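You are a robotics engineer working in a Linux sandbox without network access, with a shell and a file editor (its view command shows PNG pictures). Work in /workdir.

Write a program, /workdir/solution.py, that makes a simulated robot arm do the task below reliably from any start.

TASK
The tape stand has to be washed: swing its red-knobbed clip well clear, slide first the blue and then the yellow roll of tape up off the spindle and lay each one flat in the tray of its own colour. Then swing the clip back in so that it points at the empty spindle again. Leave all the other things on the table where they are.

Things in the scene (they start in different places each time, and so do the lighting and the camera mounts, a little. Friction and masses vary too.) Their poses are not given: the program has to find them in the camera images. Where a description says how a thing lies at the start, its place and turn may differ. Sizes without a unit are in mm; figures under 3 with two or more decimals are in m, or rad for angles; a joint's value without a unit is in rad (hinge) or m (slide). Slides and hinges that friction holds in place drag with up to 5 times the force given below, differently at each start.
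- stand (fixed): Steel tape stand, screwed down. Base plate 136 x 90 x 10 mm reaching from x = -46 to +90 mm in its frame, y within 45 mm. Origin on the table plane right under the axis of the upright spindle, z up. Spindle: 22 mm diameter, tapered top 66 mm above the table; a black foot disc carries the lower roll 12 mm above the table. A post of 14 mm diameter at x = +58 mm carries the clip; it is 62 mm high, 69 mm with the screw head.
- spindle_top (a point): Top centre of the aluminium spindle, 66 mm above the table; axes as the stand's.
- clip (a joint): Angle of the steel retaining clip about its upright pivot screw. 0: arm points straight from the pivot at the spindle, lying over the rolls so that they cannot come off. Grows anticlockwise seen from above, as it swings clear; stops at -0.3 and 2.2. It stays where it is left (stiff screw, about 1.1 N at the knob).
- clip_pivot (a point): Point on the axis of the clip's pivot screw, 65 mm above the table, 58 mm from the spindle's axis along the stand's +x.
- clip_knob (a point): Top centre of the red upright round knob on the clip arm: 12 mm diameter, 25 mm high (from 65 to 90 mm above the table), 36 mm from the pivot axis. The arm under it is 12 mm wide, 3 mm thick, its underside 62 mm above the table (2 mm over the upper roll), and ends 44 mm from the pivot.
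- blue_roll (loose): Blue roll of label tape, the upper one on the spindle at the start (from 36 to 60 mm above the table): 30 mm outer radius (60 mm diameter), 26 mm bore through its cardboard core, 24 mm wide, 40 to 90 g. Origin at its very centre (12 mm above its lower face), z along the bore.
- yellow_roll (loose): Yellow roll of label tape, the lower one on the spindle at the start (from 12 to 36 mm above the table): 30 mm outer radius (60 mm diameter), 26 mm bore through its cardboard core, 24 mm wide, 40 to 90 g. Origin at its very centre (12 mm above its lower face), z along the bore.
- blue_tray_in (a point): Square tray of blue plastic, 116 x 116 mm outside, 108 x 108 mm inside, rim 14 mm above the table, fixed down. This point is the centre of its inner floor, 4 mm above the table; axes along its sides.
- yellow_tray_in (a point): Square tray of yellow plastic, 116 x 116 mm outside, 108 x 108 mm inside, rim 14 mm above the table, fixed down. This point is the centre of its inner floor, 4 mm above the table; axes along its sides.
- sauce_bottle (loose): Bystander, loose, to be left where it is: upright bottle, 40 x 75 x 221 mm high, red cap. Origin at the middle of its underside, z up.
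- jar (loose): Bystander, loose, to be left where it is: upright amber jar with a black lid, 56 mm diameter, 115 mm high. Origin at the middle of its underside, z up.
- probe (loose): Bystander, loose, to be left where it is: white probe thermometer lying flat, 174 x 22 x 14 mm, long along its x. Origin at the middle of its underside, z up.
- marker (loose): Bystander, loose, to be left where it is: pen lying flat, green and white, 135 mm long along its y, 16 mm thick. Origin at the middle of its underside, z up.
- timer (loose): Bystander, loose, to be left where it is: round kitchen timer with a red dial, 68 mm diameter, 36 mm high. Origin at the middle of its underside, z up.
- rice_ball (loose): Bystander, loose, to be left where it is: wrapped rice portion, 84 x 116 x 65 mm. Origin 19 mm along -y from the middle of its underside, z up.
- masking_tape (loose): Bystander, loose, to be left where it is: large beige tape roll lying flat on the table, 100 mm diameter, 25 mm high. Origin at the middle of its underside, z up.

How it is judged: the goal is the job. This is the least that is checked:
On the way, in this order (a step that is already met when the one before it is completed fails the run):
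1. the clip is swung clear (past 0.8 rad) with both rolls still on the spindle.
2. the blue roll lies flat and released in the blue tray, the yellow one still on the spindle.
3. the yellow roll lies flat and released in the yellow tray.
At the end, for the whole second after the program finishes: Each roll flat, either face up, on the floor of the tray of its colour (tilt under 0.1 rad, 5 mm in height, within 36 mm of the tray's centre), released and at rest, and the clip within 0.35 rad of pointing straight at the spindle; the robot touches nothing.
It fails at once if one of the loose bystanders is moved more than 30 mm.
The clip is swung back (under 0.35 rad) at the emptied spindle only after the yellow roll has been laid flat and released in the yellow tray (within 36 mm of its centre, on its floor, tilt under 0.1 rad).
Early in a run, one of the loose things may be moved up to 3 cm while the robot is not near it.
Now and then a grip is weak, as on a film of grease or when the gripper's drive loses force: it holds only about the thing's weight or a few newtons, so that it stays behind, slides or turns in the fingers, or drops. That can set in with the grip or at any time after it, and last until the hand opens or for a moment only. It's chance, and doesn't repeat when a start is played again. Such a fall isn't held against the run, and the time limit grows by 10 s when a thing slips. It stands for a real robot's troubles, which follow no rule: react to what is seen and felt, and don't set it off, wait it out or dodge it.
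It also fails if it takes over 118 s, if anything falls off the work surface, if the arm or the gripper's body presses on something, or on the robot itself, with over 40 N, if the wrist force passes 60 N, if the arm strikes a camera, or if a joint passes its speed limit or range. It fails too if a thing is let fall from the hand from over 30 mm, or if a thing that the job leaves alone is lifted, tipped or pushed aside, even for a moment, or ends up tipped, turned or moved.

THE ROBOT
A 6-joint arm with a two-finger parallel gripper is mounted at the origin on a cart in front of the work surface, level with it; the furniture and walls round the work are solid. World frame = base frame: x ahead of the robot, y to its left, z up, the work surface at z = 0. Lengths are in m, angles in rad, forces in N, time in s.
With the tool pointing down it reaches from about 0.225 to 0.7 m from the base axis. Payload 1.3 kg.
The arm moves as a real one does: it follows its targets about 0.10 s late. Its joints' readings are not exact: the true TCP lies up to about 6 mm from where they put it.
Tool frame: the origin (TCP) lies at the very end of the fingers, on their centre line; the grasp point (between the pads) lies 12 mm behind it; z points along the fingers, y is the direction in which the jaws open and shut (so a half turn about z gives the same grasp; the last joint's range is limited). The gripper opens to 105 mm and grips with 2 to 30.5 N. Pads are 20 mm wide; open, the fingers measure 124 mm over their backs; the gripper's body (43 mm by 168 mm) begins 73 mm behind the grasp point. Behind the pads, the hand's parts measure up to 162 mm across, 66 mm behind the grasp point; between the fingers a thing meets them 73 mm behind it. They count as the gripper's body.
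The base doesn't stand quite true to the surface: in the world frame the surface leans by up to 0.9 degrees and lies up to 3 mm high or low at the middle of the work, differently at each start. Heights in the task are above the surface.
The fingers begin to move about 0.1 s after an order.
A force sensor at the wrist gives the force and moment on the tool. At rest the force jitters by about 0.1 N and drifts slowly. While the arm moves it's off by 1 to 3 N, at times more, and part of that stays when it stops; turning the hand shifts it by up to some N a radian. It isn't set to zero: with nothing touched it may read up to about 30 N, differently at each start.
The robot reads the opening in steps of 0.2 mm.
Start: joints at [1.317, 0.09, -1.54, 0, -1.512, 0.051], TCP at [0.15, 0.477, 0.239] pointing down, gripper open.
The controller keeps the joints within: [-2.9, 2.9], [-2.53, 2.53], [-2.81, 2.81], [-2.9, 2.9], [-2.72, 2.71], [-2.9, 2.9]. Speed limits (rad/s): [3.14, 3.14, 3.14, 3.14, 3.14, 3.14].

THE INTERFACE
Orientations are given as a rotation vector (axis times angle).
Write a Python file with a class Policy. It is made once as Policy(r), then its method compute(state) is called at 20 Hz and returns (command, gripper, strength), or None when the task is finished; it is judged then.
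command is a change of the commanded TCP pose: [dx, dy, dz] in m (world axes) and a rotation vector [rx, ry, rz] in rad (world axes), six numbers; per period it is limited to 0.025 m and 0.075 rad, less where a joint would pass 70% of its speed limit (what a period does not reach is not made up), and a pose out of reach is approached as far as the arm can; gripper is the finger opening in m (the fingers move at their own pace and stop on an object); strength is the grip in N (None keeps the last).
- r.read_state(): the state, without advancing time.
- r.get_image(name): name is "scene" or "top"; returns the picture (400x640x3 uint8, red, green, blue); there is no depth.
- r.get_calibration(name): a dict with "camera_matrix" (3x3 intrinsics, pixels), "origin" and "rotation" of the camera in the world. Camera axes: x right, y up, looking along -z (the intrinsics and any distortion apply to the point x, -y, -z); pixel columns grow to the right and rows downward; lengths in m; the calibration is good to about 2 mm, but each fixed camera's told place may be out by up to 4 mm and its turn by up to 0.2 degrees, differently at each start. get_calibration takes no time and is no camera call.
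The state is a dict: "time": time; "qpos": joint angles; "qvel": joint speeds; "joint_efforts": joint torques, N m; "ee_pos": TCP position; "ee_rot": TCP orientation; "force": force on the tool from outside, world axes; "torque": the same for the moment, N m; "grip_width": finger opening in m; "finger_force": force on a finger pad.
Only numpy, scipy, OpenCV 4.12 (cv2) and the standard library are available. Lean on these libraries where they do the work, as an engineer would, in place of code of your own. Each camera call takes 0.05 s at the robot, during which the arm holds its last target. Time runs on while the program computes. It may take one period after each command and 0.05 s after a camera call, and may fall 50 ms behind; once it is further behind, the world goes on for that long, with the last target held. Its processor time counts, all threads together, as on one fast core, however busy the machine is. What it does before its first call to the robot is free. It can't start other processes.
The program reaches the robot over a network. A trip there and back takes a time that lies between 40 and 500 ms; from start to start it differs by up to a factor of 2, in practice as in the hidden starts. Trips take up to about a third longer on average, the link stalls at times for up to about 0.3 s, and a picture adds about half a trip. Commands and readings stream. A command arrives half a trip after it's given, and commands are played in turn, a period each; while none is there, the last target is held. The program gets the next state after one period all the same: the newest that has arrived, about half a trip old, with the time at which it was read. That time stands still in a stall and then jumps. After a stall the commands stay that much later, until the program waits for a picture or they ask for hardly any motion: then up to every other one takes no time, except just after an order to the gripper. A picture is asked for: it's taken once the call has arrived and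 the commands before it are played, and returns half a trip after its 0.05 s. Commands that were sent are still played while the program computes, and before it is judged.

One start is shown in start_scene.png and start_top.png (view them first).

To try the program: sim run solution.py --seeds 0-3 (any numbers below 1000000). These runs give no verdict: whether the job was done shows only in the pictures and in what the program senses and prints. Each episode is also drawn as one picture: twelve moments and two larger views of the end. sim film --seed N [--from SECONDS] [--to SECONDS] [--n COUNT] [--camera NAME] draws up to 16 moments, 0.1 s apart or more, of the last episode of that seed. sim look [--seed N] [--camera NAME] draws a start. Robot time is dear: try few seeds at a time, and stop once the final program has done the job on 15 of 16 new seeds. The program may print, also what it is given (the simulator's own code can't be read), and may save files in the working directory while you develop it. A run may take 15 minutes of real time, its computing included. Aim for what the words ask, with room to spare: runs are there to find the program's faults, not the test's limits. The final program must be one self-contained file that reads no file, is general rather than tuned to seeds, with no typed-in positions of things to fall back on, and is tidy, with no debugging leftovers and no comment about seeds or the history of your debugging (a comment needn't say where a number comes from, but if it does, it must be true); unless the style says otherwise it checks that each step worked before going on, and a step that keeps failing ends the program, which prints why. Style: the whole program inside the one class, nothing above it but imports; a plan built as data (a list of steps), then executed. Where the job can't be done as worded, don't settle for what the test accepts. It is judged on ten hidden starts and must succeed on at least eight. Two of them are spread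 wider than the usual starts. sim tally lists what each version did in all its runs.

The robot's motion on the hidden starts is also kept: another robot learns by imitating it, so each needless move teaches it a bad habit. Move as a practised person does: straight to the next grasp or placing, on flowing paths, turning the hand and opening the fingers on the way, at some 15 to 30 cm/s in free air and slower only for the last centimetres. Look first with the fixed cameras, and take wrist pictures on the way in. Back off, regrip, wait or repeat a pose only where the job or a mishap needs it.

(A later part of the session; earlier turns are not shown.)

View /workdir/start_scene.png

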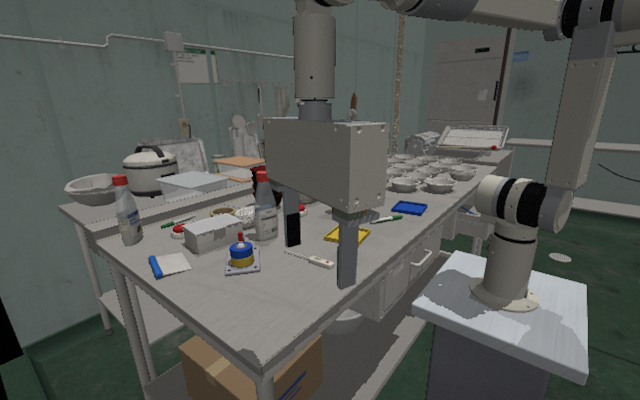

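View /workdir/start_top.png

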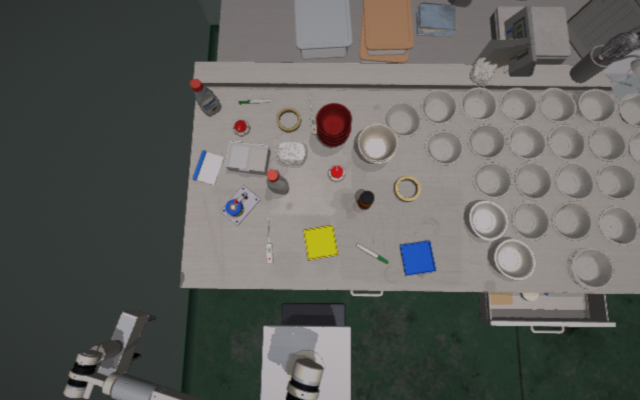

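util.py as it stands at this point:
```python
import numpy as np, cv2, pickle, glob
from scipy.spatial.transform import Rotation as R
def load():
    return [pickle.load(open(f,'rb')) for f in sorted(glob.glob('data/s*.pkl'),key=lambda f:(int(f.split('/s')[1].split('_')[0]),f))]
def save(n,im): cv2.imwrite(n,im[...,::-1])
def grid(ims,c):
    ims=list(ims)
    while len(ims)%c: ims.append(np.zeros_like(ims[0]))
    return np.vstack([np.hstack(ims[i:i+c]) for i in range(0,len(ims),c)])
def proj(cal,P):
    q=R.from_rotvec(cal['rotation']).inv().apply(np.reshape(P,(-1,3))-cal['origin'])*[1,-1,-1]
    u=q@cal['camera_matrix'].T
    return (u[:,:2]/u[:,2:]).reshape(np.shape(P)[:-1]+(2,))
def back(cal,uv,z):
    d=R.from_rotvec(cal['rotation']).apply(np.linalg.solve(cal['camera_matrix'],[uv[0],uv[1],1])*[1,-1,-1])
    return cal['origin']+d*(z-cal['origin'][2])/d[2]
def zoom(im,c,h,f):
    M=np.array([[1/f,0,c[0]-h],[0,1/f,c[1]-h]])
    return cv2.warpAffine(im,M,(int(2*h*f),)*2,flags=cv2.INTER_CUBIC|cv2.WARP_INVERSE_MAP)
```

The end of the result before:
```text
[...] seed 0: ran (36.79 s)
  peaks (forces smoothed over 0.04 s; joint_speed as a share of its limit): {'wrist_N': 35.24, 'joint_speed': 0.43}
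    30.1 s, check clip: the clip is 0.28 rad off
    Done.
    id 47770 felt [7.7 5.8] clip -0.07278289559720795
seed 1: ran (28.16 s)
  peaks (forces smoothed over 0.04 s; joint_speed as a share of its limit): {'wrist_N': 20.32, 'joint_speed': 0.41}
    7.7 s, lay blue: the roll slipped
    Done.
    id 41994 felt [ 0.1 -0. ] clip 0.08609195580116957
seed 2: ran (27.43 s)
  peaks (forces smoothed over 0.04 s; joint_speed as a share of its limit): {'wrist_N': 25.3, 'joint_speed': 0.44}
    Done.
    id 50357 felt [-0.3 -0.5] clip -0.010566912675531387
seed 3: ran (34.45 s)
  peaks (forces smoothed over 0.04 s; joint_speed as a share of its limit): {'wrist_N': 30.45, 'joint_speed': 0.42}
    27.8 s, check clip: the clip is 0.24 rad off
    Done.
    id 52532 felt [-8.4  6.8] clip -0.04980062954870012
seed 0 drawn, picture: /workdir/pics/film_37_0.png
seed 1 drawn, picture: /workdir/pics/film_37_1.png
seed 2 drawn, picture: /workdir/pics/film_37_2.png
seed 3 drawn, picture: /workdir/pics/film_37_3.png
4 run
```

```bash
cd /workdir; cat > show.py <<'E'
from util import *
import sys
np.set_printoptions(precision=1,suppress=True,linewidth=200)
d=pickle.load(open(sys.argv[1],'rb'));S=d['stand'];Ri=R.from_euler('z',-S.yaw);o=np.r_[S.xy,0]
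f0=d['log'][0][0]['force']
t0,t1,k=float(sys.argv[2]),float(sys.argv[3]),int(sys.argv[4])
for st,p,g,tag in [l for l in d['log'] if t0<=l[0]['time']<=t1][::k]:
    print('%.2f %-17s'%(st['time'],tag),Ri.apply(p[:3]-o)*1000,Ri.apply(st['ee_pos']-o)*1000,'y%.2f g%.0f w%.1f f%.1f'%(p[3]-S.yaw,g*1000,st['grip_width']*1000,st['finger_force']),Ri.apply(st['force']-f0))
E
python3 show.py logs/a_47770.pkl 4 30 2; python3 show.py logs/a_41994.pkl 6 10 2
```

View /workdir/pics/film_37_3.png

```text
4.04 grip closed clip  [-42.8  24.7 127.7] [-136.    52.3  142.5] y0.30 g44 w44.1 f0.0 [ 3.7 -0.5  0.4]
4.14 grip closed clip  [-18.9  17.4 122.6] [-111.3   45.3  139.6] y0.25 g44 w44.1 f0.0 [ 4.5 -1.2 -0.5]
4.25 grip closed clip  [  2.6  11.  115.4] [-85.   37.4 136.5] y0.20 g44 w44.1 f0.0 [ 4.5 -0.8  0.4]
4.35 grip closed clip  [ 16.6   6.7 106.4] [-60.7  30.2 133.5] y0.17 g44 w44.1 f0.0 [ 4.6 -1.  -0.7]
4.45 grip closed clip  [21.9  5.1 96.5] [-36.4  23.  129.8] y0.16 g44 w44.1 f0.0 [ 3.9 -0.3 -0.6]
4.55 grip closed clip  [22.3  5.  85.5] [-12.9  16.1 124.2] y0.16 g44 w44.1 f0.0 [ 4.1 -0.1 -0.5]
4.64 grip closed clip  [22.3  5.  77. ] [  4.9  10.7 116.9] y0.16 g44 w44.1 f0.0 [ 5.2 -0.8 -0.1]
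4.76 grip closed clip  [22.3  5.  72.5] [ 17.2   6.4 105.4] y0.16 g44 w44.1 f0.0 [ 4.9 -1.7 -0. ]
4.84 grip closed clip  [22.3  5.  72. ] [20.3  5.6 96.4] y0.16 g44 w44.1 f0.0 [ 4.1 -1.5 -0.5]
4.95 grip closed clip  [22.3  5.  72. ] [22.8  6.1 87.1] y0.16 g0 w44.1 f0.0 [ 4.4 -1.  -0. ]
5.41 grip closed clip  [22.3  5.  72. ] [22.2  5.6 73.9] y0.16 g0 w12.0 f3.2 [ 5.3 -6.5 -0.5]
5.51 swing clip clear  [22.3  4.9 72. ] [22.3  5.4 73.9] y0.16 g0 w11.8 f7.0 [ 3.7 -0.9  0.7]
5.61 swing clip clear  [22.2  3.9 72. ] [22.3  5.4 73.9] y0.19 g0 w11.8 f7.0 [ 3.7 -0.6  0.8]
5.71 swing clip clear  [22.1  1.7 72. ] [22.3  5.4 73.9] y0.23 g0 w11.8 f7.0 [ 3.8 -0.7  0.7]
5.81 swing clip clear  [22.1 -2.2 72. ] [22.3  5.4 73.9] y0.32 g0 w11.8 f7.0 [ 3.5 -0.5  0.6]
5.88 swing clip clear  [22.8 -7.3 72. ] [22.3  5.4 73.9] y0.44 g0 w11.8 f7.0 [ 4.4 -0.2  1.6]
6.00 swing clip clear  [ 24.3 -12.6  72. ] [22.4  5.4 73.8] y0.57 g0 w11.8 f7.0 [3.5 3.5 4.7]
6.10 swing clip clear  [ 26.6 -17.5  72. ] [22.3  4.1 73.6] y0.69 g0 w11.8 f7.0 [-0.3  4.7 10. ]
6.20 swing clip clear  [ 29.7 -22.1  72. ] [22.2  1.  73.5] y0.82 g0 w11.8 f7.0 [-3.3  5.1 11.5]
6.32 swing clip clear  [ 33.3 -26.2  72. ] [22.4 -4.4 73.5] y0.94 g0 w11.8 f7.0 [-5.3  5.  12.6]
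6.40 swing clip clear  [ 37.6 -29.6  72. ] [23.1 -9.  73.5] y1.07 g0 w11.8 f7.0 [-3.8  5.2  9.9]
6.51 swing clip clear  [ 42.4 -32.4  72. ] [ 25.1 -14.9  73.5] y1.19 g0 w11.8 f7.0 [-3.6  3.8  7.6]
6.59 swing clip clear  [ 47.3 -34.3  72. ] [ 27.4 -19.2  73.5] y1.31 g0 w11.8 f7.0 [-4.4  3.5  8. ]
6.72 swing clip clear  [ 51.4 -35.4  72. ] [ 32.  -25.   73.4] y1.41 g0 w11.8 f7.0 [-5.   2.4  9.1]
6.81 swing clip clear  [ 54.  -35.8  72. ] [ 36.2 -28.6  73.3] y1.47 g0 w11.8 f7.0 [-5.1  1.5  8.4]
6.89 swing clip clear  [ 55.1 -35.9  72. ] [ 40.3 -31.2  73.2] y1.49 g0 w11.8 f7.0 [-5.5  0.9  9.4]
7.00 swing clip clear  [ 55.5 -35.9  72. ] [ 45.6 -33.5  73.2] y1.50 g0 w11.8 f7.0 [-5.7  0.9  8.2]
7.11 swing clip clear  [ 55.5 -35.9  72. ] [ 49.6 -34.7  73.1] y1.50 g0 w11.8 f7.1 [-5.8  0.8  8.2]
7.19 swing clip clear  [ 55.5 -35.9  72.1] [ 51.4 -35.   73.1] y1.50 g28 w11.8 f7.1 [-5.5  1.1  8.1]
7.31 swing clip clear  [ 55.5 -35.9  72.1] [ 52.5 -35.1  73.1] y1.50 g28 w11.8 f7.1 [-5.1  0.8  7.8]
7.39 swing clip clear  [ 55.5 -35.9  72.1] [ 52.6 -35.2  73.1] y1.50 g28 w11.8 f7.1 [-5.3  0.6  7.9]
7.51 grip blue         [ 55.5 -35.9  73.6] [ 52.6 -35.1  73.1] y1.50 g28 w11.3 f18.1 [-5.2  0.8  7.6]
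7.60 grip blue         [ 55.5 -35.9  81.5] [ 53.1 -35.4  71.8] y1.50 g28 w20.6 f0.0 [ 1.6  0.9 -0.1]
7.71 grip blue         [ 55.3 -35.8  93.2] [ 52.9 -35.8  70.3] y1.50 g28 w27.1 f0.0 [ 1.3  0.8 -0.3]
7.81 grip blue         [ 53.7 -34.8 102.7] [ 53.7 -35.7  71.2] y1.46 g86 w27.6 f0.0 [ 1.5  1.  -0.3]
7.89 grip blue         [ 49.9 -32.3 110.5] [ 53.9 -35.7  73.3] y1.39 g86 w27.8 f0.0 [ 1.5  1.1 -0.2]
8.01 grip blue         [ 44.3 -28.7 115.8] [ 53.5 -35.8  82.1] y1.28 g86 w27.8 f0.0 [ 1.5  0.4 -0.7]
8.11 grip blue         [ 38.1 -24.7 118.6] [ 54.  -35.8  95.2] y1.16 g86 w27.8 f0.0 [1.8 0.6 0.4]
8.18 grip blue         [ 31.9 -20.7 119.8] [ 53.1 -35.7 103.6] y1.03 g86 w34.1 f0.0 [ 1.3  0.6 -0.3]
8.30 grip blue         [ 25.7 -16.7 119.9] [ 50.5 -32.7 115.1] y0.91 g86 w58.1 f0.0 [2.6 0.8 0.2]
8.41 grip blue         [ 19.6 -12.7 118.8] [ 44.2 -28.6 120.2] y0.79 g86 w80.5 f0.0 [2.6 0.3 0.3]
8.51 grip blue         [ 13.4  -8.7 115.9] [ 37.5 -24.6 122.1] y0.67 g86 w85.4 f0.0 [ 1.7  1.  -0.1]
8.59 grip blue         [  7.5  -4.8 109.9] [ 32.3 -21.2 122.8] y0.55 g86 w85.9 f0.0 [ 3.   0.3 -0.5]
8.71 grip blue         [  3.   -1.9 100.3] [ 25.1 -16.5 122.5] y0.46 g86 w85.9 f0.0 [ 3.9 -0.2  0.6]
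8.79 grip blue         [ 0.6 -0.4 88.5] [ 20.2 -13.2 121.2] y0.41 g86 w86.1 f0.0 [ 3.7  0.5 -0.1]
8.90 grip blue         [ 0.  -0.  74.2] [ 14.1  -9.1 117.7] y0.40 g86 w86.1 f0.0 [ 4.3 -0.7 -0. ]
9.01 grip blue         [ 0.   0.  60.1] [  8.3  -5.1 110.2] y0.40 g86 w86.1 f0.0 [ 3.9 -0.5  0.8]
9.11 grip blue         [ 0.   0.  50.3] [  4.5  -2.5 100. ] y0.40 g86 w86.1 f0.0 [ 3.8 -1.  -0.1]
9.19 grip blue         [ 0.   0.  44.3] [ 3.4 -1.4 92.1] y0.40 g86 w86.1 f0.0 [ 4.5 -1.1  0.4]
9.31 grip blue         [ 0.  0. 43.] [ 3.  -0.6 76.6] y0.40 g86 w86.1 f0.0 [ 4.4 -1.1 -0.1]
9.40 grip blue         [ 0.  0. 43.] [ 1.4 -0.4 62.3] y0.40 g45 w86.1 f0.0 [ 3.8 -1.3  0.2]
9.88 grip blue         [ 0.  0. 43.] [-0.   0.6 44.8] y0.40 g45 w59.4 f18.0 [ 4.3 -0.8 -0. ]
9.97 lay blue          [ 0.1 -0.2 43.4] [-0.   0.6 44.8] y0.40 g45 w59.4 f18.0 [ 4.3 -0.9  0.3]
10.05 lay blue          [ 0.1 -0.2 47.7] [-0.   0.6 44.8] y0.40 g45 w59.4 f18.0 [ 4.3 -0.9  0.7]
10.18 lay blue          [ 0.1 -0.2 59.5] [-0.   0.6 44.8] y0.40 g45 w59.4 f18.0 [ 4.4 -0.7  1.2]
10.28 lay blue          [ 0.1 -0.2 77.7] [-0.   0.6 44.8] y0.40 g45 w59.4 f18.0 [ 4.4 -0.8  1.2]
10.38 lay blue          [-0.5 -0.1 92.6] [-1.1  0.3 44.8] y0.40 g45 w59.4 f18.0 [ 4.7 -0.5  0.7]
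10.48 lay blue          [ -6.5   1.7 103. ] [-2.2  0.1 48.6] y0.40 g45 w59.4 f18.0 [11.2  1.1 -3.9]
10.57 lay blue          [-21.7   6.4 111.4] [-2.4  0.  60.6] y0.40 g45 w59.4 f18.0 [ 8.4 -0.  -2.2]
10.65 lay blue          [-45.2  14.1 116.9] [-3.3 -0.2 75.1] y0.40 g45 w59.4 f18.0 [ 4.2 -0.7 -0.4]
10.78 lay blue          [-71.4  23.4 119.4] [-4.7  0.5 94.1] y0.40 g45 w59.4 f18.0 [ 4.  -1.8 -1.3]
10.88 lay blue          [-97.4  33.7 120. ] [-11.6   4.1 107.7] y0.40 g45 w59.4 f18.0 [ 5.1 -1.3 -0.5]
10.97 lay blue          [-123.2   44.7  120. ] [-30.8  10.  115.3] y0.40 g45 w59.4 f18.0 [ 4.9 -1.2 -0.5]
11.07 lay blue          [-148.5   56.5  120. ] [-53.6  17.8 119.2] y0.39 g45 w59.4 f18.0 [ 4.4 -0.4 -1.3]
11.18 lay blue          [-173.5   69.1  120. ] [-82.1  28.4 121.3] y0.39 g45 w59.4 f18.0 [ 3.2 -1.4 -0.9]
11.27 lay blue          [-198.1   82.6  120. ] [-106.1   38.1  121.7] y0.39 g45 w59.4 f18.0 [ 3.8 -1.1 -0.4]
11.36 lay blue          [-222.1   96.9  120. ] [-129.7   48.5  121.7] y0.39 g45 w59.4 f18.0 [ 4.4 -1.3 -0.8]
11.47 lay blue          [-245.7  112.   120. ] [-159.2   62.6  121.8] y0.39 g45 w59.4 f18.0 [ 4.3 -0.6 -2.4]
11.57 lay blue          [-268.7  128.   120. ] [-184.    75.7  121.9] y0.39 g45 w59.4 f18.0 [ 4.2 -0.7 -0.5]
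11.68 lay blue          [-291.1  144.8  120. ] [-208.3   89.6  122. ] y0.39 g45 w59.4 f18.0 [ 4.7 -1.5 -0.2]
11.78 lay blue          [-312.8  162.4  120. ] [-231.3  103.7  122.1] y0.39 g45 w59.4 f18.0 [ 4.5 -1.1 -0.4]
11.86 lay blue          [-333.9  180.8  120. ] [-249.7  115.9  122.2] y0.39 g45 w59.4 f18.0 [ 4.1 -1.8 -0.4]
11.95 lay blue          [-354.3  200.   120. ] [-270.5  130.7  122.2] y0.39 g45 w59.4 f18.0 [ 5.3 -0.2 -1.3]
12.07 lay blue          [-374.   219.9  120. ] [-298.   152.2  122.3] y0.38 g45 w59.4 f18.0 [ 3.9 -0.3 -0.9]
12.18 lay blue          [-392.9  240.5  120. ] [-319.5  170.2  122.4] y0.38 g45 w59.4 f18.0 [ 4.3 -0.7 -1.3]
12.28 lay blue          [-411.1  261.8  120. ] [-342.1  190.5  122.5] y0.38 g45 w59.4 f18.0 [ 4.3 -0.3 -1.2]
12.38 lay blue          [-428.5  283.8  120. ] [-361.5  207.1  122.5] y0.38 g45 w59.4 f18.0 [ 3.6 -1.  -1.6]
12.47 lay blue          [-445.1  306.3  120. ] [-381.3  226.5  122.8] y0.38 g45 w59.4 f18.0 [ 3.3 -1.  -0.2]
12.57 lay blue          [-460.9  329.4  120. ] [-400.   247.1  123.1] y0.38 g45 w59.4 f18.0 [ 3.4 -0.2 -0.8]
12.66 lay blue          [-476.  353.  120.] [-415.   264.8  123.2] y0.38 g45 w59.4 f18.0 [ 4.5 -1.  -0.5]
12.78 lay blue          [-490.2  377.1  120. ] [-436.3  292.5  123.4] y0.38 g45 w59.4 f18.0 [ 3.5 -1.4 -0.5]
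12.85 lay blue          [-503.7  401.6  120. ] [-447.1  307.8  123.5] y0.38 g45 w59.4 f18.0 [ 3.6 -1.3 -0.6]
12.96 lay blue          [-516.4  426.5  118.3] [-464.   333.1  123.7] y0.38 g45 w59.4 f18.0 [ 4.3 -0.8 -0.1]
13.07 lay blue          [-527.9  450.7  111.8] [-480.1  358.8  123.9] y0.37 g45 w59.4 f18.0 [ 3.9 -0.2 -0.7]
13.17 lay blue          [-536.7  470.5   99.7] [-494.2  383.   124.1] y0.37 g45 w59.4 f18.0 [ 3.8 -1.3 -0.2]
13.27 lay blue          [-542.6  484.3   82.5] [-507.5  407.7  124. ] y0.37 g45 w59.4 f18.0 [ 3.1 -0.9 -0.8]
13.37 lay blue          [-545.9  492.3   60.3] [-519.8  432.9  121.6] y0.37 g45 w59.4 f18.0 [ 3.8 -0.4 -0.9]
13.46 lay blue          [-546.9  494.9   39.4] [-529.9  454.4  114.9] y0.37 g45 w59.4 f18.0 [ 3.5 -0.1  0.5]
13.58 lay blue          [-547.   495.    26.1] [-540.   476.6   97.9] y0.37 g45 w59.4 f18.0 [ 3.9 -0.3 -0.4]
13.68 lay blue          [-547.   495.    20.3] [-544.5  487.5   80.2] y0.37 g45 w59.4 f18.0 [ 3.9 -0.1 -0.1]
13.76 lay blue          [-547.  495.   18.] [-546.8  492.7   61.3] y0.37 g45 w59.4 f18.0 [ 3.8 -0.5 -1. ]
13.86 lay blue          [-547.   495.    15.8] [-547.6  496.3   43.2] y0.37 g45 w59.4 f18.0 [ 3.6 -0.8 -1. ]
13.97 lay blue          [-547.   495.    13.6] [-547.5  496.6   29. ] y0.37 g45 w59.4 f18.0 [ 3.6 -1.2 -0. ]
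14.07 lay blue          [-547.   495.    11.4] [-547.4  496.2   23.2] y0.37 g45 w59.4 f18.0 [ 4.  -0.6 -0.7]
14.14 lay blue          [-547.   495.     9.2] [-547.4  496.4   21.3] y0.37 g45 w59.4 f18.0 [ 3.8 -0.5 -1. ]
14.28 lay blue          [-547.   495.    18.2] [-547.4  496.5   19.1] y0.37 g75 w59.4 f18.0 [ 2.9 -3.5  8. ]
14.37 lay blue          [-547.   495.    18.2] [-547.1  497.2   19.1] y0.37 g75 w59.4 f18.0 [ 3.2 -4.8 12.2]
14.47 grip yellow       [-547.   495.    18.4] [-546.9  497.9   19. ] y0.37 g75 w59.4 f18.0 [ 3.6 -6.3 17.3]
14.57 grip yellow       [-547.   495.    22.7] [-546.9  497.5   18.6] y0.37 g75 w61.0 f0.0 [4.3 0.3 0.5]
14.68 grip yellow       [-546.9  495.    34.7] [-547.1  495.7   18.1] y0.37 g75 w73.0 f0.0 [ 3.9 -0.9 -0.8]
14.78 grip yellow       [-546.4  493.6   54.5] [-547.2  495.5   18.2] y0.37 g86 w75.0 f0.0 [ 4.  -0.5  0. ]
14.87 grip yellow       [-543.8  487.3   77.5] [-547.3  494.6   18.3] y0.37 g86 w75.5 f0.0 [ 4.  -0.5 -0.3]
14.97 grip yellow       [-538.7  475.1   95.8] [-547.6  492.3   22. ] y0.37 g86 w75.5 f0.0 [ 3.8 -1.2 -0.7]
15.08 grip yellow       [-530.8  457.   109.2] [-547.7  492.    39.7] y0.36 g86 w75.5 f0.0 [ 3.  -0.4 -0.6]
15.16 grip yellow       [-519.8  433.5  117.2] [-547.6  491.2   56.9] y0.36 g86 w81.1 f0.0 [ 3.1 -0.5 -0.5]
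15.28 grip yellow       [-507.4  408.6  119.8] [-544.4  485.6   85.3] y0.35 g86 w85.7 f0.0 [4.  0.1 0.1]
15.38 grip yellow       [-494.1  384.   120. ] [-537.7  471.   104.4] y0.35 g86 w85.9 f0.0 [ 4.2 -0.6  0.5]
15.46 grip yellow       [-480.1  359.8  120. ] [-530.9  456.1  113.2] y0.34 g86 w85.9 f0.0 [3.5 0.3 0.9]
15.57 grip yellow       [-465.3  336.1  120. ] [-517.6  427.7  120.9] y0.33 g86 w86.1 f0.0 [ 4.4 -1.3  0.6]
15.67 grip yellow       [-449.7  312.9  120. ] [-505.8  404.8  122.6] y0.33 g86 w86.1 f0.0 [ 4.5 -0.  -0.3]
15.78 grip yellow       [-433.3  290.2  120. ] [-491.1  378.   122.7] y0.32 g86 w86.1 f0.0 [ 3.8 -0.2 -0.1]
15.86 grip yellow       [-416.2  268.1  120. ] [-479.1  357.9  122.7] y0.31 g86 w86.1 f0.0 [ 3.9 -0.  -0.5]
15.96 grip yellow       [-398.3  246.7  120. ] [-464.   334.3  122.7] y0.31 g86 w86.1 f0.0 [ 3.8 -0.3 -0.4]
16.07 grip yellow       [-379.6  225.9  120. ] [-445.5  307.4  122.8] y0.30 g86 w86.1 f0.0 [ 4.5 -0.4  0.3]
16.18 grip yellow       [-360.1  205.8  120. ] [-428.7  285.   122.9] y0.29 g86 w86.1 f0.0 [ 4.  -1.   0.2]
16.26 grip yellow       [-340.   186.4  120. ] [-414.2  266.8  122.9] y0.29 g86 w86.1 f0.0 [ 4.3 -0.8 -0.5]
16.35 grip yellow       [-319.1  167.8  120. ] [-397.5  247.4  123. ] y0.28 g86 w86.1 f0.0 [ 4.4 -1.2 -0.2]
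16.40 grip yellow       [-297.6  150.   120. ] [-388.1  237.1  123.1] y0.28 g86 w86.1 f0.0 [ 3.9 -2.   0.3]
16.57 grip yellow       [-275.4  133.   120. ] [-353.7  202.3  123.2] y0.27 g86 w86.1 f0.0 [ 4.1 -1.4 -0.1]
16.64 grip yellow       [-252.6  116.8  120. ] [-342.9  191.9  123.2] y0.26 g86 w86.1 f0.0 [ 3.7 -0.6  0.2]
16.77 grip yellow       [-229.3  101.4  120. ] [-319.9  169.8  123.2] y0.26 g86 w86.1 f0.0 [ 3.4 -1.2  0.3]
16.87 grip yellow       [-205.4   86.8  120. ] [-301.   153.   123.5] y0.25 g86 w86.1 f0.0 [ 4.6 -0.8  0.2]
16.97 grip yellow       [-181.    73.1  120. ] [-279.   135.7  123.8] y0.24 g86 w86.1 f0.0 [ 4.1 -1.5  0.2]
17.08 grip yellow       [-156.2   60.2  120. ] [-252.5  116.9  124. ] y0.24 g86 w86.1 f0.0 [ 4.5 -1.4  1. ]
17.18 grip yellow       [-131.    48.2  120. ] [-231.   103.   124.2] y0.23 g86 w86.1 f0.0 [ 3.7 -0.9  0.5]
17.28 grip yellow       [-105.4   36.9  120. ] [-204.8   87.6  124.4] y0.22 g86 w86.1 f0.0 [ 3.5 -1.1  0.1]
17.38 grip yellow       [-79.4  26.5 119.6] [-182.1   75.2  124.6] y0.22 g86 w86.1 f0.0 [ 4.1 -1.3 -0.8]
17.48 grip yellow       [-53.3  16.9 117.2] [-157.3   62.4  124.7] y0.21 g86 w86.1 f0.0 [ 3.8  0.  -0.9]
17.57 grip yellow       [-28.5   8.5 111. ] [-132.    50.4  124.9] y0.21 g86 w86.1 f0.0 [ 3.2 -0.9 -0.8]
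17.68 grip yellow       [-10.8   3.  100.9] [-106.4   39.3  125.1] y0.20 g86 w86.1 f0.0 [ 2.9 -1.  -0.2]
17.77 grip yellow       [-2.   0.4 88.1] [-80.3  29.  124.9] y0.20 g86 w86.1 f0.0 [ 3.6 -1.1 -0.2]
17.88 grip yellow       [ 0.1 -0.2 71.5] [-54.   19.5 122.7] y0.20 g86 w86.1 f0.0 [ 4.  -0.5 -0.2]
17.98 grip yellow       [ 0.1 -0.2 51.7] [-29.4  11.3 116.8] y0.20 g86 w86.1 f0.0 [ 3.7 -1.5  0.9]
18.08 grip yellow       [ 0.1 -0.2 36.8] [-11.3   5.1 105.4] y0.20 g86 w86.1 f0.0 [ 4.5 -1.   0.2]
18.15 grip yellow       [ 0.1 -0.2 26.8] [-4.9  3.1 96.7] y0.20 g86 w86.1 f0.0 [ 4.4 -1.8 -0. ]
18.27 grip yellow       [ 0.1 -0.2 20.7] [ 1.1  2.3 77.4] y0.20 g86 w86.1 f0.0 [ 4.8 -1.1  0.5]
18.36 grip yellow       [ 0.1 -0.2 19. ] [ 1.8  2.3 62.1] y0.20 g86 w86.1 f0.0 [ 4.3 -1.1  1.1]
18.38 grip yellow       [ 0.1 -0.2 19. ] [ 1.7  2.3 59. ] y0.20 g45 w86.1 f0.0 [ 4.1 -0.4  0.8]
18.93 grip yellow       [ 0.1 -0.2 19. ] [ 0.2  0.5 21.1] y0.20 g45 w63.1 f0.0 [ 4.3 -1.1  0.1]
19.02 lay yellow        [ 0.2 -0.5 19. ] [ 0.2  0.5 21.1] y0.20 g45 w59.2 f17.7 [ 4.5 -1.3  0.1]
19.12 lay yellow        [ 0.2 -0.5 21. ] [ 0.2  0.5 21.1] y0.20 g45 w59.2 f17.7 [ 4.6 -1.2  0.8]
19.20 lay yellow        [ 0.2 -0.5 28.6] [ 0.2  0.5 21.1] y0.20 g45 w59.2 f17.7 [ 4.6 -1.1  0.9]
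19.31 lay yellow        [ 0.2 -0.5 44.5] [ 0.2  0.5 21.1] y0.20 g45 w59.2 f17.7 [ 4.3 -0.5  1.1]
19.43 lay yellow        [ 0.2 -0.5 66.8] [ 0.1  0.3 21.1] y0.20 g45 w59.2 f17.7 [ 4.9 -0.7  0.7]
19.52 lay yellow        [ 0.1 -0.5 85.9] [-1.1 -0.1 21.1] y0.20 g45 w59.2 f17.9 [ 8.4  0.4 -1.3]
19.62 lay yellow        [-2.   1.1 98.5] [-1.3  0.1 28.6] y0.20 g45 w59.2 f18.1 [12.8  2.6 -4.1]
19.70 lay yellow        [-10.4   7.6 108.1] [-1.1  0.1 41.5] y0.20 g45 w59.2 f18.1 [12.9  1.7 -4.3]
19.79 lay yellow        [-26.7  20.1 115.2] [-1.4 -0.1 61.2] y0.19 g45 w59.2 f18.1 [ 8.5 -0.7 -1.8]
19.92 lay yellow        [-48.1  36.5 118.9] [-3.5 -0.7 83.1] y0.18 g45 w59.2 f17.8 [ 4.6 -1.5 -0.4]
20.02 lay yellow        [-70.3  53.4 119.9] [-5.8  1.  97. ] y0.18 g45 w59.2 f17.8 [ 4.3 -1.8 -1.6]
20.12 lay yellow        [-92.5  70.4 120. ] [-14.8  10.6 110.7] y0.17 g45 w59.2 f17.8 [ 5.5 -1.8  0.1]
20.22 lay yellow        [-114.7   87.4  120. ] [-31.7  23.3 116.7] y0.16 g45 w59.2 f17.8 [ 4.2 -2.3 -0. ]
20.32 lay yellow        [-136.9  104.4  120. ] [-55.3  41.4 119.9] y0.16 g45 w59.2 f17.8 [ 4.4 -0.9 -0.8]
20.43 lay yellow        [-159.1  121.4  120. ] [-79.6  60.1 120.6] y0.15 g45 w59.2 f17.8 [ 3.9 -1.3 -0.2]
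20.52 lay yellow        [-181.3  138.4  120. ] [-100.    75.7  120.7] y0.14 g45 w59.2 f17.8 [ 4.9 -2.  -0.4]
20.59 lay yellow        [-203.5  155.3  120. ] [-114.9   87.1  120.7] y0.13 g45 w59.2 f17.8 [ 4.9 -0.8 -1.1]
20.70 lay yellow        [-225.7  172.3  120. ] [-138.9  105.6  120.8] y0.13 g45 w59.2 f17.8 [ 4.7 -0.8 -1.3]
20.81 lay yellow        [-247.9  189.3  120. ] [-162.9  124.   120.9] y0.12 g45 w59.2 f17.8 [ 4.1 -2.2 -0.3]
20.90 lay yellow        [-270.1  206.3  120. ] [-183.2  139.7  121. ] y0.11 g45 w59.2 f17.8 [ 4.4 -1.5 -1.4]
21.00 lay yellow        [-292.3  223.3  120. ] [-205.3  156.7  121. ] y0.10 g45 w59.2 f17.8 [ 4.1 -2.  -0.6]
21.12 lay yellow        [-314.5  240.3  119.9] [-233.   178.   121.1] y0.10 g45 w59.2 f17.8 [ 4.2 -0.6 -0.2]
21.22 lay yellow        [-336.6  257.2  118.1] [-253.3  193.6  121.2] y0.09 g45 w59.2 f17.8 [ 5.6 -0.9 -0.1]
21.32 lay yellow        [-357.   272.8  110.8] [-277.3  212.   121.2] y0.08 g45 w59.2 f17.8 [ 4.8 -1.5 -0.5]
21.43 lay yellow        [-372.4  284.6   98. ] [-299.5  229.1  121.3] y0.08 g45 w59.2 f17.8 [ 3.9 -0.8 -0.8]
21.52 lay yellow        [-382.8  292.6   79.7] [-319.7  244.8  121. ] y0.07 g45 w59.2 f17.8 [ 4.2 -2.  -0.5]
21.62 lay yellow        [-388.5  296.9   56.4] [-341.1  261.9  119.1] y0.07 g45 w59.2 f17.8 [ 3.8 -1.1 -0.5]
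21.73 lay yellow        [-390.   298.    36.6] [-361.1  278.6  112.3] y0.07 g45 w59.2 f17.8 [ 3.9 -1.   0.7]
21.80 lay yellow        [-390.   298.1   24.6] [-371.9  287.1  102.2] y0.07 g45 w59.2 f17.8 [ 3.9 -1.   0.1]
21.90 lay yellow        [-390.   298.1   19.9] [-381.9  295.    83.4] y0.07 g45 w59.2 f17.8 [ 3.5 -1.2  0.4]
22.02 lay yellow        [-390.   298.1   17.6] [-388.2  299.1   55.1] y0.07 g45 w59.2 f17.8 [ 3.6 -1.3 -0.6]
22.11 lay yellow        [-390.   298.1   15.4] [-389.4  299.1   39.7] y0.07 g45 w59.2 f17.8 [ 4.6 -1.4 -0.9]
22.15 lay yellow        [-390.   298.1   13.2] [-389.5  299.    34.1] y0.07 g45 w59.2 f17.8 [ 4.  -1.3 -1.3]
22.15 lay yellow        [-390.   298.1   11. ] [-389.5  299.    34.1] y0.07 g45 w59.2 f17.8 [ 4.  -1.3 -1.3]
22.41 lay yellow        [-390.   298.1    8.8] [-389.7  299.1   20.7] y0.07 g45 w59.2 f17.8 [ 4.2 -1.2 -0.6]
22.52 lay yellow        [-390.   298.1    6.6] [-389.9  299.1   19.9] y0.07 g45 w59.2 f17.8 [ 3.9 -1.1 -0.1]
22.62 lay yellow        [-390.   298.1   17.1] [-390.   299.2   18.1] y0.07 g75 w59.2 f17.8 [ 3.6 -2.9  4.5]
22.73 lay yellow        [-390.   298.1   17.1] [-389.6  299.7   17.9] y0.07 g75 w59.4 f17.8 [ 2.4 -4.9 14.6]
22.83 lay yellow        [-390.   298.1   17.1] [-388.9  300.6   17.8] y0.07 g75 w59.4 f17.7 [ 1.4 -6.  23.2]
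22.93 grip open clip    [-390.   298.1   18.6] [-388.3  301.6   17.4] y0.07 g75 w59.4 f17.8 [ 1.9 -5.6 24.7]
23.02 grip open clip    [-390.   298.1   26.6] [-388.3  301.7   17.2] y0.07 g75 w59.4 f17.7 [ -2.1 -14.3  34.7]
23.12 grip open clip    [-389.8  297.9   42.6] [-388.4  301.7   17.2] y0.07 g75 w60.1 f0.2 [4.5 0.3 1.4]
23.20 grip open clip    [-387.1  295.9   65.4] [-389.8  299.    16.5] y0.08 g44 w71.2 f0.0 [ 3.4 -1.9 -0. ]
23.32 grip open clip    [-379.9  290.5   86.7] [-390.4  298.1   16.3] y0.10 g44 w75.0 f0.0 [ 4.  -1.3 -0.1]
23.43 grip open clip    [-368.1  281.6  102.7] [-390.9  297.4   17.4] y0.13 g44 w75.3 f0.0 [ 4.3 -1.1 -0.2]
23.52 grip open clip    [-351.3  269.   113.6] [-391.9  295.5   23.3] y0.17 g44 w75.3 f0.0 [ 3.9 -1.1 -1.3]
23.61 grip open clip    [-331.4  254.1  118.9] [-392.1  295.    34.8] y0.22 g44 w75.3 f0.0 [ 4.2 -1.4 -1. ]
23.73 grip open clip    [-311.   238.7  120. ] [-390.4  294.7   59.8] y0.27 g44 w66.0 f0.0 [ 3.7 -1.3  0.3]
23.81 grip open clip    [-290.5  223.4  120. ] [-385.2  292.    78.7] y0.32 g44 w49.9 f0.0 [ 4.2 -0.1  0.1]
23.91 grip open clip    [-270.1  208.   120. ] [-374.9  285.    97. ] y0.38 g44 w44.7 f0.0 [ 4.3 -0.9  0.3]
24.02 grip open clip    [-249.6  192.7  120. ] [-356.8  271.7  111.3] y0.43 g44 w44.1 f0.0 [ 2.8 -0.7 -0.1]
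24.06 grip open clip    [-229.1  177.3  120. ] [-350.5  267.1  114.1] y0.48 g44 w44.1 f0.0 [ 3.3 -1.1 -0.4]
24.06 grip open clip    [-208.7  162.   120. ] [-350.5  267.1  114.1] y0.53 g44 w44.1 f0.0 [ 3.3 -1.1 -0.4]
24.33 grip open clip    [-188.2  146.6  120. ] [-294.7  225.7  122.5] y0.58 g44 w44.1 f0.0 [ 4.1 -1.2  0.7]
24.39 grip open clip    [-167.8  131.2  120. ] [-282.7  217.   123.1] y0.63 g44 w44.1 f0.0 [ 4.3 -1.8 -0.1]
24.52 grip open clip    [-147.3  115.9  120. ] [-264.5  203.2  123.2] y0.69 g44 w44.1 f0.0 [ 4.  -1.2  0.5]
24.62 grip open clip    [-126.8  100.5  120. ] [-243.5  187.7  123.3] y0.74 g44 w44.1 f0.0 [ 3.8 -0.   0.5]
24.69 grip open clip    [-106.4   85.2  120. ] [-229.8  177.6  123.4] y0.79 g44 w44.1 f0.0 [ 3.  -0.5 -0.2]
24.82 grip open clip    [-85.9  69.8 120. ] [-204.2  158.5  123.5] y0.84 g44 w44.1 f0.0 [ 3.4 -0.8 -0.8]
24.93 grip open clip    [-65.5  54.5 120. ] [-182.   142.   123.6] y0.89 g44 w44.1 f0.0 [ 3.1  0.  -0.3]
25.02 grip open clip    [-45.   39.1 120. ] [-161.5  126.7  123.7] y0.95 g44 w44.1 f0.0 [ 3.7  0.  -0.7]
25.13 grip open clip    [-24.6  23.8 120. ] [-139.2  110.2  123.8] y1.00 g44 w44.1 f0.0 [ 3.5 -0.1 -0. ]
25.23 grip open clip    [ -4.1   8.4 119.7] [-120.4   96.3  124. ] y1.05 g44 w44.1 f0.0 [4.6 0.2 0.2]
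25.32 grip open clip    [ 16.3  -6.9 118.1] [-99.9  81.  124.1] y1.10 g44 w44.1 f0.0 [ 2.8 -0.3  0.2]
25.40 grip open clip    [ 35.3 -21.1 114.2] [-84.5  69.6 124.2] y1.15 g44 w44.1 f0.0 [2.5 0.1 0.2]
25.52 grip open clip    [ 48.6 -31.2 107.6] [-58.9  50.6 124.4] y1.18 g44 w44.1 f0.0 [ 3.6  0.6 -0.6]
25.60 grip open clip    [ 54.7 -35.7  99.1] [-43.5  39.1 124.5] y1.20 g44 w44.1 f0.0 [ 3.8  0.4 -0.6]
25.72 grip open clip    [ 55.6 -36.4  88.4] [-19.5  21.4 124.6] y1.20 g44 w44.1 f0.0 [ 1.7 -0.   0. ]
25.82 grip open clip    [ 55.6 -36.4  79. ] [  1.1   6.2 124.2] y1.20 g44 w44.1 f0.0 [ 2.5  0.1 -0. ]
25.91 grip open clip    [ 55.6 -36.4  73.2] [ 19.8  -7.6 122.4] y1.20 g44 w44.1 f0.0 [2.5 0.9 0.7]
26.02 grip open clip    [ 55.6 -36.4  72. ] [ 40.  -22.7 116.7] y1.20 g44 w44.1 f0.0 [ 2.7 -0.1  0.2]
26.12 grip open clip    [ 55.6 -36.4  72. ] [ 49.6 -30.3 109.6] y1.20 g0 w44.1 f0.0 [3.5 0.3 0.4]
26.81 grip open clip    [ 55.6 -36.4  72. ] [ 54.7 -35.1  73.8] y1.20 g0 w11.8 f7.0 [-2.4  2.4  3.9]
26.89 swing clip back   [ 55.1 -36.4  72. ] [ 54.7 -35.1  73.8] y1.19 g0 w11.8 f7.0 [-2.6  2.5  3.8]
26.92 swing clip back   [ 53.6 -36.2  72. ] [ 54.7 -35.1  73.8] y1.16 g0 w11.8 f7.0 [-2.4  2.4  3.7]
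26.92 swing clip back   [ 50.5 -35.7  72. ] [ 54.7 -35.1  73.8] y1.09 g0 w11.8 f7.0 [-2.4  2.4  3.7]
27.21 swing clip back   [ 46.  -34.3  72. ] [ 54.7 -35.1  73.8] y0.98 g0 w11.8 f7.0 [-2.6  2.3  3.6]
27.28 swing clip back   [ 41.  -32.1  72. ] [ 54.7 -35.1  73.8] y0.86 g0 w11.8 f7.0 [-2.6  2.4  3.7]
27.40 swing clip back   [ 36.3 -29.   72. ] [ 54.7 -35.1  73.7] y0.73 g0 w11.8 f7.0 [-1.6  2.5  6.9]
27.50 swing clip back   [ 32.1 -25.3  72. ] [ 54.6 -35.3  73.6] y0.61 g0 w11.8 f7.1 [0.1 2.3 8.3]
27.59 swing clip back   [ 28.6 -20.9  72. ] [ 54.1 -35.3  73.6] y0.48 g0 w11.8 f7.0 [5.8 2.8 5.4]
27.70 swing clip back   [ 25.8 -16.1  72. ] [ 50.2 -34.9  73.7] y0.36 g0 w11.8 f7.0 [7.4 1.7 4.8]
27.80 swing clip back   [ 23.7 -10.9  72. ] [ 45.6 -33.9  73.8] y0.23 g0 w11.8 f7.0 [8.3 0.5 4.5]
27.89 swing clip back   [22.6 -6.1 72. ] [ 41.5 -32.4  73.8] y0.13 g0 w11.8 f7.0 [ 9.6 -1.8  4.3]
28.01 swing clip back   [22.2 -2.8 72. ] [ 36.6 -29.8  73.9] y0.05 g0 w11.8 f7.0 [ 8.8 -4.1  4.6]
28.12 swing clip back   [22.2 -1.2 72. ] [ 32.5 -26.8  73.9] y0.01 g0 w11.8 f7.0 [ 7.  -7.1  5.9]
28.22 swing clip back   [22.2 -0.5 72. ] [ 29.2 -23.6  74. ] y0.00 g0 w11.8 f7.0 [ 4.2 -9.7  7.4]
28.31 swing clip back   [22.2 -0.5 72. ] [ 26.7 -20.4  73.9] y0.00 g0 w11.8 f7.0 [  0.1 -12.8  10.1]
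28.41 swing clip back   [22.2 -0.5 72. ] [ 24.6 -16.9  73.9] y0.00 g0 w11.8 f7.0 [ -3.3 -14.9  12.5]
28.42 swing clip back   [22.2 -0.5 72.9] [ 24.5 -16.7  73.9] y0.00 g28 w11.8 f6.9 [ -4.3 -15.2  12.5]
28.42 swing clip back   [22.2 -0.5 72.9] [ 24.5 -16.7  73.9] y0.00 g28 w11.8 f6.9 [ -4.3 -15.2  12.5]
28.68 check clip        [22.2 -0.5 72.9] [ 22.4 -10.4  73.4] y0.00 g28 w11.8 f7.0 [ -5.4 -12.4  10.7]
28.81 check clip        [22.2 -0.5 72.9] [ 22.2 -10.1  73.4] y0.00 g28 w11.8 f7.0 [ -5.7 -12.3  10.8]
28.88 check clip        [22.2 -0.5 72.9] [ 22.2 -10.1  73.4] y0.00 g28 w11.3 f18.0 [ -5.3 -12.5  10.6]
29.00 check clip        [22.2 -0.5 74.4] [22.8 -6.4 72.9] y0.00 g28 w20.6 f0.0 [ 4.8 -0.8  0.3]
29.11 check clip        [22.2 -0.5 82.4] [22.2 -2.6 72.9] y0.00 g28 w27.1 f0.9 [ 5.  -3.2  0.2]
29.21 check clip        [21.  -0.7 94.8] [22.1 -2.2 72.9] y0.00 g28 w27.8 f1.7 [ 6.2 -5.2 -0.5]
29.31 check clip        [ 13.5  -2.2 105.7] [22.1 -2.2 72.9] y0.00 g28 w27.8 f2.2 [ 6.4 -6.2 -0.5]
29.40 check clip        [ -3.8  -5.4 114.8] [22.1 -2.  72.9] y0.00 g28 w27.8 f2.4 [ 6.3 -6.8 -0.4]
29.51 check clip        [-29.1 -10.2 121. ] [21.8 -1.9 73. ] y0.00 g28 w27.8 f2.0 [ 8.3 -5.7 -1.5]
29.60 check clip        [-56.4 -15.4 124.2] [18.8 -1.9 75.5] y0.00 g28 w27.8 f1.5 [ 5.3 -4.9 -4.4]
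29.68 check clip        [-83.8 -20.6 126. ] [17.3 -1.5 84.2] y0.00 g28 w27.8 f0.1 [ 3.9 -3.4 -2.2]
29.80 check clip        [-110.8  -25.7  127.5] [ 15.1   0.4 104.9] y0.00 g28 w27.8 f0.0 [ 4.8 -1.2  0.4]
29.89 check clip        [-132.9  -29.9  128.8] [  2.1  -1.7 116.1] y0.00 g28 w27.8 f0.0 [ 4.8 -1.1 -0.3]
30.00 check clip        [-147.3  -32.7  129.6] [-23.5  -6.6 123.3] y0.00 g28 w27.8 f0.0 [ 4.4 -1.5 -0.8]
6.03 grip blue         [ 0.   0.  58.2] [ 11.3  -6.4 114. ] y0.40 g86 w86.1 f0.0 [ 0.5 -0.4  0.5]
6.13 grip blue         [ 0.   0.  49.1] [  6.   -3.  102.7] y0.40 g86 w86.1 f0.0 [ 1.1 -0.2  0. ]
6.23 grip blue         [ 0.   0.  43.9] [ 4.4 -1.9 91.6] y0.40 g86 w86.1 f0.0 [1.  0.4 0.6]
6.33 grip blue         [ 0.  0. 43.] [ 4.3 -1.8 77.4] y0.40 g86 w86.1 f0.0 [ 0.4  0.1 -0.5]
6.42 grip blue         [ 0.  0. 43.] [ 3.8 -1.6 64.8] y0.40 g45 w86.1 f0.0 [ 1.5 -0.5  0.2]
6.97 lay blue          [ 0.  -0.1 43. ] [ 1.2 -0.2 45.1] y0.40 g45 w59.9 f21.0 [ 0.7 -0.   1.1]
7.07 lay blue          [ 0.  -0.1 44.8] [ 1.2 -0.2 45.1] y0.40 g45 w59.9 f21.0 [ 1.  -0.   1.2]
7.16 lay blue          [ 0.  -0.1 52.5] [ 1.2 -0.  44.8] y0.40 g45 w58.3 f18.0 [1.3 0.3 1.1]
7.23 lay blue          [ 0.  -0.1 68.3] [ 1.2 -0.  44.8] y0.40 g45 w58.3 f18.0 [1.3 0.2 1.5]
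7.36 lay blue          [-0.  -0.1 86.2] [ 1.2 -0.  44.7] y0.40 g45 w58.3 f18.0 [1.2 0.2 1.6]
7.44 lay blue          [-2.5 -1.4 98.7] [ 0.4  0.5 44.8] y0.40 g45 w58.3 f18.0 [ 2.6 -0.3  0.5]
7.57 lay blue          [-12.1  -6.4 108.3] [-1.9  1.1 52.7] y0.40 g45 w58.1 f18.0 [ 2.4 -5.  -2.3]
7.67 grip blue         [-20.3 -10.6 112.5] [-2.4  1.7 69.4] y0.40 g86 w47.9 f0.0 [ 0.1 -0.1  0.1]
7.76 grip blue         [-19.1 -10.  115.9] [-2.4  1.6 84.3] y0.40 g86 w45.4 f0.0 [ 0.  -0.6  1.2]
7.87 grip blue         [-13.   -6.8 119.5] [-5.2 -0.2 97.7] y0.40 g86 w45.0 f0.0 [ 1.2  0.5 -0.2]
7.96 grip blue         [ -6.5  -3.5 117.7] [-12.8  -6.6 108.8] y0.40 g86 w45.0 f0.0 [ 0.9 -0.7  0.8]
8.05 grip blue         [ -2.3  -1.3 107.1] [-17.7 -10.9 115.1] y0.40 g86 w48.8 f0.0 [0.4 0.2 0.1]
8.16 grip blue         [-0.3 -0.2 88.1] [-19.3  -9.6 116.5] y0.40 g86 w69.6 f0.0 [ 0.3 -0.7 -0.9]
8.27 grip blue         [ 0.  -0.1 69.4] [-12.8  -6.7 121.1] y0.40 g86 w84.1 f0.0 [0.2 0.1 0.3]
8.37 grip blue         [ 0.  -0.1 56.6] [ -5.5  -3.8 119.2] y0.40 g86 w85.9 f0.0 [0.5 0.3 1.5]
8.47 grip blue         [ 0.  -0.1 48. ] [  0.8  -2.6 108.4] y0.40 g86 w85.9 f0.0 [ 0.8 -0.2  0.6]
8.57 grip blue         [ 0.  -0.1 43.6] [ 2.7 -1.6 87.9] y0.40 g86 w86.1 f0.0 [ 1.  -0.4 -0.5]
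8.67 grip blue         [ 0.  -0.1 43. ] [ 2.2 -1.  71.3] y0.40 g86 w86.1 f0.0 [ 0.5  0.4 -0.5]
8.73 grip blue         [ 0.  -0.1 43. ] [ 2.  -0.9 62.3] y0.40 g45 w86.1 f0.0 [ 0.7 -0.7 -0.5]
9.27 grip blue         [ 0.  -0.1 43. ] [ 1.1 -0.2 44.8] y0.40 g45 w58.3 f18.0 [ 0.8 -0.3  0.4]
9.34 lay blue          [ 0.1 -0.1 43.4] [ 1.1 -0.2 44.8] y0.40 g45 w58.3 f18.0 [ 0.5 -0.2  0.4]
9.45 lay blue          [ 0.1 -0.1 47.7] [ 1.1 -0.2 44.8] y0.40 g45 w58.3 f18.0 [ 0.7 -0.3  0.7]
9.53 lay blue          [ 0.1 -0.1 59.5] [ 1.1 -0.2 44.8] y0.40 g45 w58.3 f18.0 [ 0.8 -0.3  0.8]
9.66 lay blue          [ 0.1 -0.1 77.8] [ 1.1 -0.2 44.8] y0.40 g45 w58.3 f18.0 [ 0.7 -0.2  1. ]
9.75 lay blue          [-0.6 -0.5 93. ] [ 0.4  0.3 44.8] y0.40 g45 w58.3 f18.0 [ 1.1 -0.4  1.5]
9.87 lay blue          [ -6.2  -3.3 103.7] [-0.3  1.  48.9] y0.40 g45 w58.3 f18.0 [ 6.3 -3.6 -2.9]
9.94 lay blue          [-20.3 -10.6 112.2] [-0.2  0.9 57.5] y0.40 g45 w58.3 f18.0 [ 6.2 -3.6 -3.3]
```

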